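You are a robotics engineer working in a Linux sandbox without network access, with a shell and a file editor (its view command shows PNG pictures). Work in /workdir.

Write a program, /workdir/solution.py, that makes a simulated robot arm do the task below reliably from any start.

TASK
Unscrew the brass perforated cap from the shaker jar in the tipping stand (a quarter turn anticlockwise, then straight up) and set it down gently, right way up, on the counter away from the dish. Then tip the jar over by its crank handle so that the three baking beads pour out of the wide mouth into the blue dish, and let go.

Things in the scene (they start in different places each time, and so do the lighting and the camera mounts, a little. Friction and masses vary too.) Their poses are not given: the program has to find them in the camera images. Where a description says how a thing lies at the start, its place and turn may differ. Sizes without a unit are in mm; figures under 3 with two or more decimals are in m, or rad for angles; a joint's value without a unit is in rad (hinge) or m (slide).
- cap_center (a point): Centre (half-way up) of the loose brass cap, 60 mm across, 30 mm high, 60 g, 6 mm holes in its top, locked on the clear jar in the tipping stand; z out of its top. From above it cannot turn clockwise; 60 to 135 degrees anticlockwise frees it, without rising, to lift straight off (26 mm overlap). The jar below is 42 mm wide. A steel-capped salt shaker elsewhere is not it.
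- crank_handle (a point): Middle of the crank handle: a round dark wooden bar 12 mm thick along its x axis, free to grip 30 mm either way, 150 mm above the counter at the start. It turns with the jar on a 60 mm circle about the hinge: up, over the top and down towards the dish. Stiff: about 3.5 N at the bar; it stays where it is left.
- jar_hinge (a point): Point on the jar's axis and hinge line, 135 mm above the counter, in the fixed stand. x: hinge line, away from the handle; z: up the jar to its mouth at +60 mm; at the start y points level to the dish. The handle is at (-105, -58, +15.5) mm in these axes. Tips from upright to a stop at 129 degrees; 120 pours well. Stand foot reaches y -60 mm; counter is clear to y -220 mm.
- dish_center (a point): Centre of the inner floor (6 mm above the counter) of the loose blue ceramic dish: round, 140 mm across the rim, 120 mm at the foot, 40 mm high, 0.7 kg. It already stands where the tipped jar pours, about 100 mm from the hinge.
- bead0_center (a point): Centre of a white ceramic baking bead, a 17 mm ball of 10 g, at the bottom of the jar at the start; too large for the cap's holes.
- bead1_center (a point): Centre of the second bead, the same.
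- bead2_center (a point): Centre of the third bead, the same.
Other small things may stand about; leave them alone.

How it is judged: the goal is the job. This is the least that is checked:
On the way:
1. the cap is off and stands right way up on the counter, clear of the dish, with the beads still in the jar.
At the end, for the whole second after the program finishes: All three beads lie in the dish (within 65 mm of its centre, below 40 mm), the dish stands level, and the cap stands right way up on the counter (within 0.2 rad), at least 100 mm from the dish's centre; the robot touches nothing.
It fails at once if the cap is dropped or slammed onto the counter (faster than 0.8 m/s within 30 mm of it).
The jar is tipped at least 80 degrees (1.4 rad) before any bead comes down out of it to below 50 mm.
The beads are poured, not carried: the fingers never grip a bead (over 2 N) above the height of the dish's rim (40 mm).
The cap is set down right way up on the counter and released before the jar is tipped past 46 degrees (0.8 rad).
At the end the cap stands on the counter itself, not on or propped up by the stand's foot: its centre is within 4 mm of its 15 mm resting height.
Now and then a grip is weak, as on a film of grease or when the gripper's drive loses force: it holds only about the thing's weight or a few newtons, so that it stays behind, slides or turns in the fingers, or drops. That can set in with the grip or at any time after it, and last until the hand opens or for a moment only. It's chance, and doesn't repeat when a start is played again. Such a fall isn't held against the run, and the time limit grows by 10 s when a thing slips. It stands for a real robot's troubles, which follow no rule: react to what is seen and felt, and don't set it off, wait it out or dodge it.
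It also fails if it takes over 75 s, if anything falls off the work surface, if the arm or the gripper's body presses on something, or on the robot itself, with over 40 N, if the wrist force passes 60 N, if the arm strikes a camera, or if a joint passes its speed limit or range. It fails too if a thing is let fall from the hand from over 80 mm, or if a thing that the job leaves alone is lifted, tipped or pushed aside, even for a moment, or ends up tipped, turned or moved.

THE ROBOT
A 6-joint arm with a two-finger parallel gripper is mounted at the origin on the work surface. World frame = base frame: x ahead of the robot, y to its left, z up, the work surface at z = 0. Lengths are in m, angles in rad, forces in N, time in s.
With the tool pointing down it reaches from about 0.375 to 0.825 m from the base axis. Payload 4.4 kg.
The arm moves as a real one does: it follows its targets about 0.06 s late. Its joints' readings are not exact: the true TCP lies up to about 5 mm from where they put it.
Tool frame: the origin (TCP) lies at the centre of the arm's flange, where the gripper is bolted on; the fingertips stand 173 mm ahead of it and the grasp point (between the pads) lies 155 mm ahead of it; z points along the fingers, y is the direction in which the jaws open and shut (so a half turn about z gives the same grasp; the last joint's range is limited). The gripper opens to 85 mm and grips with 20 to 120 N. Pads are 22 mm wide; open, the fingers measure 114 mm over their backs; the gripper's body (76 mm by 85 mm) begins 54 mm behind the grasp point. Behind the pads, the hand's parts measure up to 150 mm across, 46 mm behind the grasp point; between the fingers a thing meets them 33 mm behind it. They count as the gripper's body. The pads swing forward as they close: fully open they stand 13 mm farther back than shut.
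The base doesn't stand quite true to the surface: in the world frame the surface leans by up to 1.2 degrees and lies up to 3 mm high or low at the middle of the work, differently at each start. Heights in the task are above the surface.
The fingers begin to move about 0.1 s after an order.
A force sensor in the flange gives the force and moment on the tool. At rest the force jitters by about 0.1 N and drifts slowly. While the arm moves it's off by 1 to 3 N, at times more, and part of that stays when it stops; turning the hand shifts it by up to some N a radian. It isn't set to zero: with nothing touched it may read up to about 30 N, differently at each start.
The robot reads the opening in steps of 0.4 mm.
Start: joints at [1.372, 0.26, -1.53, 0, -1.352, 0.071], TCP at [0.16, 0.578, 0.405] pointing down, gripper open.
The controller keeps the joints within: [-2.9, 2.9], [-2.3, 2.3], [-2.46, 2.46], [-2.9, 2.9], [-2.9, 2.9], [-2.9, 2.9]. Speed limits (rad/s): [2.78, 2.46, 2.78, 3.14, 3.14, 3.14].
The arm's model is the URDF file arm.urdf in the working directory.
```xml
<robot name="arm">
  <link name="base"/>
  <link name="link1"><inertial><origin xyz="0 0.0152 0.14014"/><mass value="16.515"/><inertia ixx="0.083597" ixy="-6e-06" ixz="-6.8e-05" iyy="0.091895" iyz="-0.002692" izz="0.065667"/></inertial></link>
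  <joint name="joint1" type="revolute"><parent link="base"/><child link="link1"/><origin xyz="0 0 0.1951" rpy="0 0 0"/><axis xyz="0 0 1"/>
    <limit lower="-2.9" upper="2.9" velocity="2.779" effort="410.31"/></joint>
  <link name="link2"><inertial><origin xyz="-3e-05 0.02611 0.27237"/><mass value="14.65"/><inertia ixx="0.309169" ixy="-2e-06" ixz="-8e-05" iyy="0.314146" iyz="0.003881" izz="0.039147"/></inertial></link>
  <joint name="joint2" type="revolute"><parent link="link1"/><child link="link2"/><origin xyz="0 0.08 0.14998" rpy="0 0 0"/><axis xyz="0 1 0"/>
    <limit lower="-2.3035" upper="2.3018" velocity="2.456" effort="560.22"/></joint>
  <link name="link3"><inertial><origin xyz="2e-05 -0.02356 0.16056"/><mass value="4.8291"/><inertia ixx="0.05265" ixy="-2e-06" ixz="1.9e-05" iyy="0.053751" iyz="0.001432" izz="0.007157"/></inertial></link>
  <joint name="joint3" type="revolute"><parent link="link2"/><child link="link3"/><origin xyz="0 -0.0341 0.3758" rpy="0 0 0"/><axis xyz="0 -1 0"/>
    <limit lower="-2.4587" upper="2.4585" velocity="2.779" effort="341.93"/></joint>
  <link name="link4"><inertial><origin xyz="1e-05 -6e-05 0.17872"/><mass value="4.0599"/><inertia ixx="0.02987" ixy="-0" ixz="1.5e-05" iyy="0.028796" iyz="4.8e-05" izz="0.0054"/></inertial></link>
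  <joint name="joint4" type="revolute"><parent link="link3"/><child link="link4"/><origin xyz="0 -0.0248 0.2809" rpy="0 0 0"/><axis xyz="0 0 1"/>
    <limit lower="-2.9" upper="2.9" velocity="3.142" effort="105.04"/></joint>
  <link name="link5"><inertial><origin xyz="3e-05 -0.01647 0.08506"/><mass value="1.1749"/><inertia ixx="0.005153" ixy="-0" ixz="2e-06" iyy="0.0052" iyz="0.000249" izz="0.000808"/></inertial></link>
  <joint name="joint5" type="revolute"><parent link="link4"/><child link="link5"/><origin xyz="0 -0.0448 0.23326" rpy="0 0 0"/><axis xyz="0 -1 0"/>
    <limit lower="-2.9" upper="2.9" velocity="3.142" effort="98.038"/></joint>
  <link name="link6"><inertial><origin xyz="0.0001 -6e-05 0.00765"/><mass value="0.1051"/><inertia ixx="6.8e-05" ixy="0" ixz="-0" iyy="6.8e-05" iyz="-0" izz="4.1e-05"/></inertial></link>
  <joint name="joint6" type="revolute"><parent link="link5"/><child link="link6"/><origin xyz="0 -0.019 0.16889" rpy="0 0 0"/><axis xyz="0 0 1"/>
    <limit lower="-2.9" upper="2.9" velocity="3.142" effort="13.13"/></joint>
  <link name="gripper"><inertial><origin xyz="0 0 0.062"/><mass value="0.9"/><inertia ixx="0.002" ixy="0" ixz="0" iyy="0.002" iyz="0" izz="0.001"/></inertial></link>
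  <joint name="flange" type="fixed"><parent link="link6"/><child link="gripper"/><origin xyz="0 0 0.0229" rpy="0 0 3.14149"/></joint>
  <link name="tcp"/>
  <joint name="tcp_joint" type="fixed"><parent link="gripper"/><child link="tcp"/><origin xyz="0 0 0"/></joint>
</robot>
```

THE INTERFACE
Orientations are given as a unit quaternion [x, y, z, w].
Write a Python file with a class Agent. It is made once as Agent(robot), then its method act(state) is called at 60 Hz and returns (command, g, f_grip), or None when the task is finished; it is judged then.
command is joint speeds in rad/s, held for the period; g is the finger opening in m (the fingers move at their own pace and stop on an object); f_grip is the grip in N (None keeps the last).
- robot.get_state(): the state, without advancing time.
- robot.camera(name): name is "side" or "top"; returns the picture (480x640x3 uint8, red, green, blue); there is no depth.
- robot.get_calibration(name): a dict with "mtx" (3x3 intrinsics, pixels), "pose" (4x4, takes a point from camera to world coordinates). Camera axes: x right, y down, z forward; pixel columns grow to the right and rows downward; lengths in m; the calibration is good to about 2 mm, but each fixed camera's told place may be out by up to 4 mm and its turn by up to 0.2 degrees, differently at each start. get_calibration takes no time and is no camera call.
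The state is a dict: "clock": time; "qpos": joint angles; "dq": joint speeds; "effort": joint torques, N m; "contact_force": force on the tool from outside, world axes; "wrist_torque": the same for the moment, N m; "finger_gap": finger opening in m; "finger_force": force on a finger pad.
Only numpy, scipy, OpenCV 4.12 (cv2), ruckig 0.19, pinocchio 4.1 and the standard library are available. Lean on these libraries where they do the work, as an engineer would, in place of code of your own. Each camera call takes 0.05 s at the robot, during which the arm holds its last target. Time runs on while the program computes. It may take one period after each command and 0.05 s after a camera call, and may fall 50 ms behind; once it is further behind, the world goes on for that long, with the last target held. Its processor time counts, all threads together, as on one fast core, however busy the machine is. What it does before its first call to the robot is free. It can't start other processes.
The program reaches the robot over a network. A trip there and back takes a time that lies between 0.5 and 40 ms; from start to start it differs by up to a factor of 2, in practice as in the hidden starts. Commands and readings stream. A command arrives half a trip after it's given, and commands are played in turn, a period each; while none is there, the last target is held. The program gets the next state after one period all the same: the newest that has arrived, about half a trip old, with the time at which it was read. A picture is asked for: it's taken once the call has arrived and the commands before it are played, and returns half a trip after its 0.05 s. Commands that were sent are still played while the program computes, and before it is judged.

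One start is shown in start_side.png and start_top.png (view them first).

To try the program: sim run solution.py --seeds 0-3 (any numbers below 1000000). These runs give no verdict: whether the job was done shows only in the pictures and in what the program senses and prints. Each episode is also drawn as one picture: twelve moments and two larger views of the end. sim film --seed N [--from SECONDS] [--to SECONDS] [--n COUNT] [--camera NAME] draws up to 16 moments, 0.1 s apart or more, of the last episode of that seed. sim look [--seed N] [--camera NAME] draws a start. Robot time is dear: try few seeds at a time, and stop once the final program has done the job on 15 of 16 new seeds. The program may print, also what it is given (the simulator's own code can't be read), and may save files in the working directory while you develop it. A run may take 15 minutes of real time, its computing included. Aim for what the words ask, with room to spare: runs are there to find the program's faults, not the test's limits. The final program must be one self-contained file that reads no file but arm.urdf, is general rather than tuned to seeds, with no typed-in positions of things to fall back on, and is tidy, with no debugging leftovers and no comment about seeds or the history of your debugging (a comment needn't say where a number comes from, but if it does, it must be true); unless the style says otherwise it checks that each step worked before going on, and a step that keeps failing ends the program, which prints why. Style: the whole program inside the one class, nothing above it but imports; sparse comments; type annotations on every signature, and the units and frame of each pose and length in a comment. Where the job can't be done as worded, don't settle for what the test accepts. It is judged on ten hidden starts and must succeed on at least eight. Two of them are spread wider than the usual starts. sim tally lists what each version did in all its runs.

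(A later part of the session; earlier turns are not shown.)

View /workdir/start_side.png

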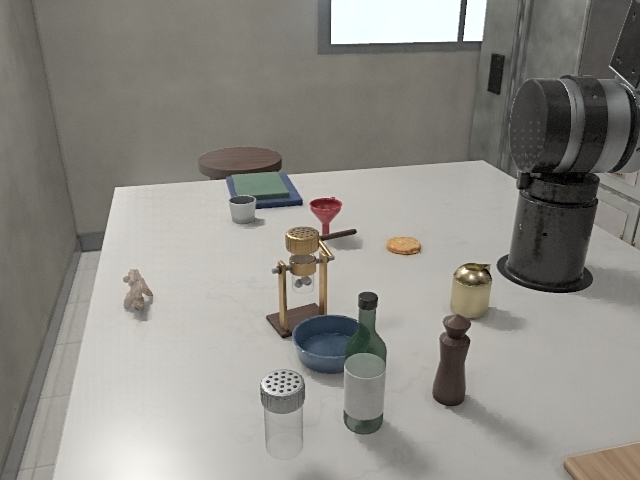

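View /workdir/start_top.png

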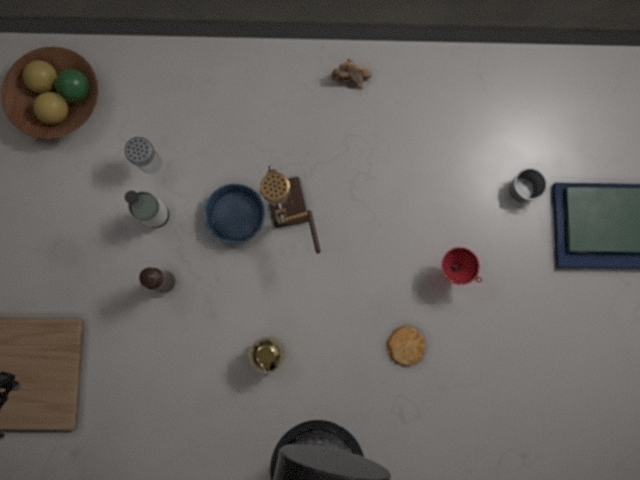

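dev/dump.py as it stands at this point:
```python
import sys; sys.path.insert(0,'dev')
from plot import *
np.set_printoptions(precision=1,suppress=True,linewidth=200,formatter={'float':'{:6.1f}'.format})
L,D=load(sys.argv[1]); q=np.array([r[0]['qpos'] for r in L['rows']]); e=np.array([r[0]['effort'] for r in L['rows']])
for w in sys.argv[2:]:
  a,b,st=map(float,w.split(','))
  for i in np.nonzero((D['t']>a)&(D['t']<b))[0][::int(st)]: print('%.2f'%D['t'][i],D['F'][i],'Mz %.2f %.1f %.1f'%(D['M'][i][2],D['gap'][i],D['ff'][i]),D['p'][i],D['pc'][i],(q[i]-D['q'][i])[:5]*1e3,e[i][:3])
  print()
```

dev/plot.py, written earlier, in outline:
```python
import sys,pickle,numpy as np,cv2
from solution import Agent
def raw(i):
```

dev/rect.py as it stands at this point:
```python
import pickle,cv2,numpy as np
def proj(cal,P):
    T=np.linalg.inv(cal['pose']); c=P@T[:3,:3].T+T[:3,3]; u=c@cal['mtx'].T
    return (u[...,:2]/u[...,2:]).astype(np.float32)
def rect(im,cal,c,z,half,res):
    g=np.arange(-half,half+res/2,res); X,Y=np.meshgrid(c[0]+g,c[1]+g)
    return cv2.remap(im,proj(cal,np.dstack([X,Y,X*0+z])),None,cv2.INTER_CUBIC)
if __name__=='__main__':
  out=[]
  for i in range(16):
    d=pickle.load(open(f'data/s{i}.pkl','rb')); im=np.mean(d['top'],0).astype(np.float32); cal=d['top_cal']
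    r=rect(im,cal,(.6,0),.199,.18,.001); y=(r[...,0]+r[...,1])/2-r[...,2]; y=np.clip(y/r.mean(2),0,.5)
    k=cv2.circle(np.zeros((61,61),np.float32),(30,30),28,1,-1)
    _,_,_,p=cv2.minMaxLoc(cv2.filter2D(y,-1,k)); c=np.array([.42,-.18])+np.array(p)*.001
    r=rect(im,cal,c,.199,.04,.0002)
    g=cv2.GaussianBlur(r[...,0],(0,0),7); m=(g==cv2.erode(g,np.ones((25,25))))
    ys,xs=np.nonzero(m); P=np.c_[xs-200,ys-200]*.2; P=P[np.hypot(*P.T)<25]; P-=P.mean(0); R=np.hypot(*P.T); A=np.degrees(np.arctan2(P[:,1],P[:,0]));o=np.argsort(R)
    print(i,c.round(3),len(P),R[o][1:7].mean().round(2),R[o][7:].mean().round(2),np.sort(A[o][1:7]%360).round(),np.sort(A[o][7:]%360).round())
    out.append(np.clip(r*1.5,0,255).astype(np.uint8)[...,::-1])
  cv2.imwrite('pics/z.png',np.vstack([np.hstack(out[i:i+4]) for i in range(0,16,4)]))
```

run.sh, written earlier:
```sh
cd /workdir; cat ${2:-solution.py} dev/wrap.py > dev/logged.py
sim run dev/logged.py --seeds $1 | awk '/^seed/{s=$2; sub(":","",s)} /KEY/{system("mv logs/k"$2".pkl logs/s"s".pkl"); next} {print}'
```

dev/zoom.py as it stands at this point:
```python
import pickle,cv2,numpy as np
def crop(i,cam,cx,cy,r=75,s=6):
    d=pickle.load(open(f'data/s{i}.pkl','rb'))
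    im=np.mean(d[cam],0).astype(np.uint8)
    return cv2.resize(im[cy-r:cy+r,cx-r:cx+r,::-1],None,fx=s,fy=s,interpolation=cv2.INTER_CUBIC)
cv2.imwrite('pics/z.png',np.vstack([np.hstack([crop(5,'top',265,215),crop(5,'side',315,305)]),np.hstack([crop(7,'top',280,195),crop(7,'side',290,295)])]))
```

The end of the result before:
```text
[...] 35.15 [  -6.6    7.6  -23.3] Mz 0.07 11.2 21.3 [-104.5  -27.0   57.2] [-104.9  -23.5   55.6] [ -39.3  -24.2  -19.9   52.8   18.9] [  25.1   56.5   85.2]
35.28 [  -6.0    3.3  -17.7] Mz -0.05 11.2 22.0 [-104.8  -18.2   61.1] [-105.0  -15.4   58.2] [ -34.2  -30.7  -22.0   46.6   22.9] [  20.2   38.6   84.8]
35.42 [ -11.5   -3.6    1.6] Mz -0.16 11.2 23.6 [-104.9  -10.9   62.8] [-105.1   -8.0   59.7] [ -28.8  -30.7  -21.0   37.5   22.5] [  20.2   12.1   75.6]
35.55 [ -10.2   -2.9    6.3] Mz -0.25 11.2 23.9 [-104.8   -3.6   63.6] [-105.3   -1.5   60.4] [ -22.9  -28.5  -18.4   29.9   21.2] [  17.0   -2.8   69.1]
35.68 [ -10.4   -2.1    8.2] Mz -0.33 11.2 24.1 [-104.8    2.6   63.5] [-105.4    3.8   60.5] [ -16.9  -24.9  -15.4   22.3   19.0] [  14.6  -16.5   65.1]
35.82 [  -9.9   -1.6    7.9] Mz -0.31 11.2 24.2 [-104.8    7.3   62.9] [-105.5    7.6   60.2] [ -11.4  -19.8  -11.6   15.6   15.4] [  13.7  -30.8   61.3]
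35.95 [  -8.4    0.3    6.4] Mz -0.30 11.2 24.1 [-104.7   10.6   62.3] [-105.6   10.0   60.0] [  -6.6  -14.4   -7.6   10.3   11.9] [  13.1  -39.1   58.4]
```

```bash
cd /workdir; cat solution.py > dev/exp.py; cat >> dev/exp.py <<'E'

class Agent(Agent):
    def job(self):
        self.q = np.array(self.state["qpos"]); self.find_stand()
        yield from self.reach_cap()
        seat=self.hand()
        yield from self.tare()
        yield from self.close(.06)
        yield from self.move(self.turned(.6),1.0)
        yield from self.move(self.turned(-.8),1.3)
        yield from self.move(self.turned(.8),1.0)
        yield from self.creep(.02, lambda: self.force()[2]<-35)
        yield from self.wait(.3)
        yield from self.open()
E
bash dev/run.sh 1 dev/exp.py; python3 dev/plot.py 1 8 17; python3 dev/dump.py 1 12.8,16,6
cat > dev/ims.py <<'E'
import sys; sys.path.insert(0,'dev')
from plot import *
from rect import proj
rows=[]
for s in sys.argv[1:]:
    L=raw(s); row=[]
    for t,n,im in L['ims'][2::2]:
        u,v=proj(L[n+'_cal'],L['stand'][:3,3]*[1,1,.5]).astype(int); im=cv2.getRectSubPix(im,(200,170),(int(u),int(v)))
        im=cv2.resize(im[...,::-1],None,fx=2.3,fy=2.3,interpolation=cv2.INTER_CUBIC); cv2.putText(im,f'{s} {t:.1f}',(5,20),0,.6,(0,0,255),2); row.append(im)
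    rows+=row
while len(rows)%4: rows.append(rows[0]*0)
cv2.imwrite('pics/z.png',np.vstack([np.hstack(rows[i:i+4]) for i in range(0,len(rows),4)]))
E
python3 dev/ims.py 0
```

View /workdir/pics/plot.png

View /workdir/pics/z.png

```text
seed 1: ran (15.61 s, 0.28 s of it while the program computed)
  peaks (forces smoothed over 0.04 s; joint_speed as a share of its limit): {'wrist_N': 36.56, 'joint_speed': 0.71}
  printed:
    dish 0.9648836255073547
    match 0.9475553631782532 0.8905655145645142 -4.25
    centre [ 0.0631 -0.2914  0.0608 -1.7594] 7 -2.5681193643576967
    centre [0.0782 0.0227 0.0782 0.0227] 1 0.022691918541384304
    shift [ 0.0028 -0.0088  0.    ]
    closed 0.059985 21.623570522060618 [ 0.1258  1.4491 15.8231]
seed 1 drawn, picture: /workdir/pics/film_20_1.png
1 run
8.1 reach_cap/centre/tare/wait | 8.8 tare/wait | 9.0 tare | 9.1 close/wait | 9.6 move/follow | 12.9 creep | 13.7 wait | 14.0 open/wait | 14.3 
12.81 [   1.4    1.9    9.2] Mz -0.14 59.6 25.7 [  -0.4   -0.8   56.4] [   0.0    0.0   56.0] [  -1.5   -0.5    0.3    0.1   -0.7] [   3.8  -32.9   58.7]
12.91 [   1.6    1.7    9.3] Mz -0.13 59.6 25.7 [  -0.4   -0.8   56.4] [  -0.0    0.0   56.3] [  -1.5   -0.2    0.0    0.1   -0.1] [   3.8  -33.2   58.9]
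13.01 [   0.4    1.8    8.1] Mz -0.10 59.6 25.7 [  -0.4   -0.8   56.4] [  -0.0    0.0   57.2] [  -1.5    0.6   -0.8    0.1    1.5] [   3.8  -41.3   62.1]
13.11 [  -0.4    1.3   -0.3] Mz -0.07 59.6 24.9 [  -0.7   -0.7   56.8] [  -0.0    0.0   58.1] [  -1.5    1.4   -1.0    0.1    1.2] [   5.9  -49.5   62.9]
13.21 [  -0.6    1.1    0.1] Mz -0.04 59.6 24.9 [  -0.7   -0.7   57.3] [  -0.0    0.0   59.0] [  -1.5    2.1   -0.9    0.1    1.2] [   9.3  -60.9   63.3]
13.31 [  -0.2    1.1   -0.3] Mz -0.06 59.6 24.9 [  -0.6   -0.7   57.9] [  -0.0    0.0   59.9] [  -1.5    2.8   -0.5    0.1    1.2] [  12.8  -74.7   62.4]
13.41 [  -0.8    0.2   -3.1] Mz -0.04 59.6 24.7 [  -0.7   -0.7   58.5] [  -0.0    0.0   60.8] [  -1.5    3.6   -0.3    0.0    1.1] [  16.3  -90.7   62.4]
13.51 [   2.0   -0.9  -11.0] Mz -0.04 59.6 26.3 [  -0.7   -0.7   58.7] [  -0.0    0.0   61.7] [  -1.5    4.3   -0.6    0.1    1.8] [  19.8 -109.2   66.4]
13.61 [   4.6   -3.4  -25.9] Mz -0.02 59.2 29.6 [  -0.8   -0.6   59.1] [  -0.0    0.0   62.6] [  -1.5    4.7   -1.2    0.1    2.4] [  22.7 -117.7   70.4]
13.71 [   6.1   -4.3  -35.2] Mz 0.06 59.2 31.8 [  -1.1   -0.5   59.7] [  -0.0    0.0   62.5] [  -1.5    3.6   -1.1    0.1    1.1] [  22.6 -116.4   75.5]
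13.81 [   5.7   -3.8  -35.4] Mz 0.02 59.2 32.1 [  -1.1   -0.5   59.8] [  -0.0    0.0   62.5] [  -1.5    3.3   -1.1    0.2    0.8] [  22.7 -111.0   70.5]
13.91 [   5.8   -4.0  -34.8] Mz 0.03 59.2 32.1 [  -1.1   -0.5   59.9] [  -0.0    0.0   62.5] [  -1.5    3.3   -1.1    0.1    0.8] [  22.7 -111.9   70.8]
14.01 [   5.8   -3.8  -34.9] Mz 0.02 59.2 32.1 [  -1.1   -0.5   59.8] [  -0.0    0.0   62.5] [  -1.5    3.3   -1.1    0.1    0.7] [  22.7 -111.9   70.8]
14.11 [   5.6   -3.9  -34.7] Mz 0.08 59.2 32.1 [  -1.1   -0.5   59.8] [  -0.0    0.0   62.5] [  -1.5    3.3   -1.1    0.1    0.8] [  22.7 -111.9   70.8]
14.21 [  -0.2    1.2    0.7] Mz -0.06 69.7 0.0 [  -1.0   -0.6   60.8] [  -0.0    0.0   62.5] [  -1.5    2.6   -0.1    0.1   -0.6] [  24.4 -106.2   63.6]
14.31 [  -0.4    1.0    0.3] Mz -0.03 83.2 0.0 [   0.0   -0.6   62.5] [  -0.0    0.0   62.5] [  -0.9    1.0    1.3    0.1   -0.6] [  20.2  -97.0   59.4]
```

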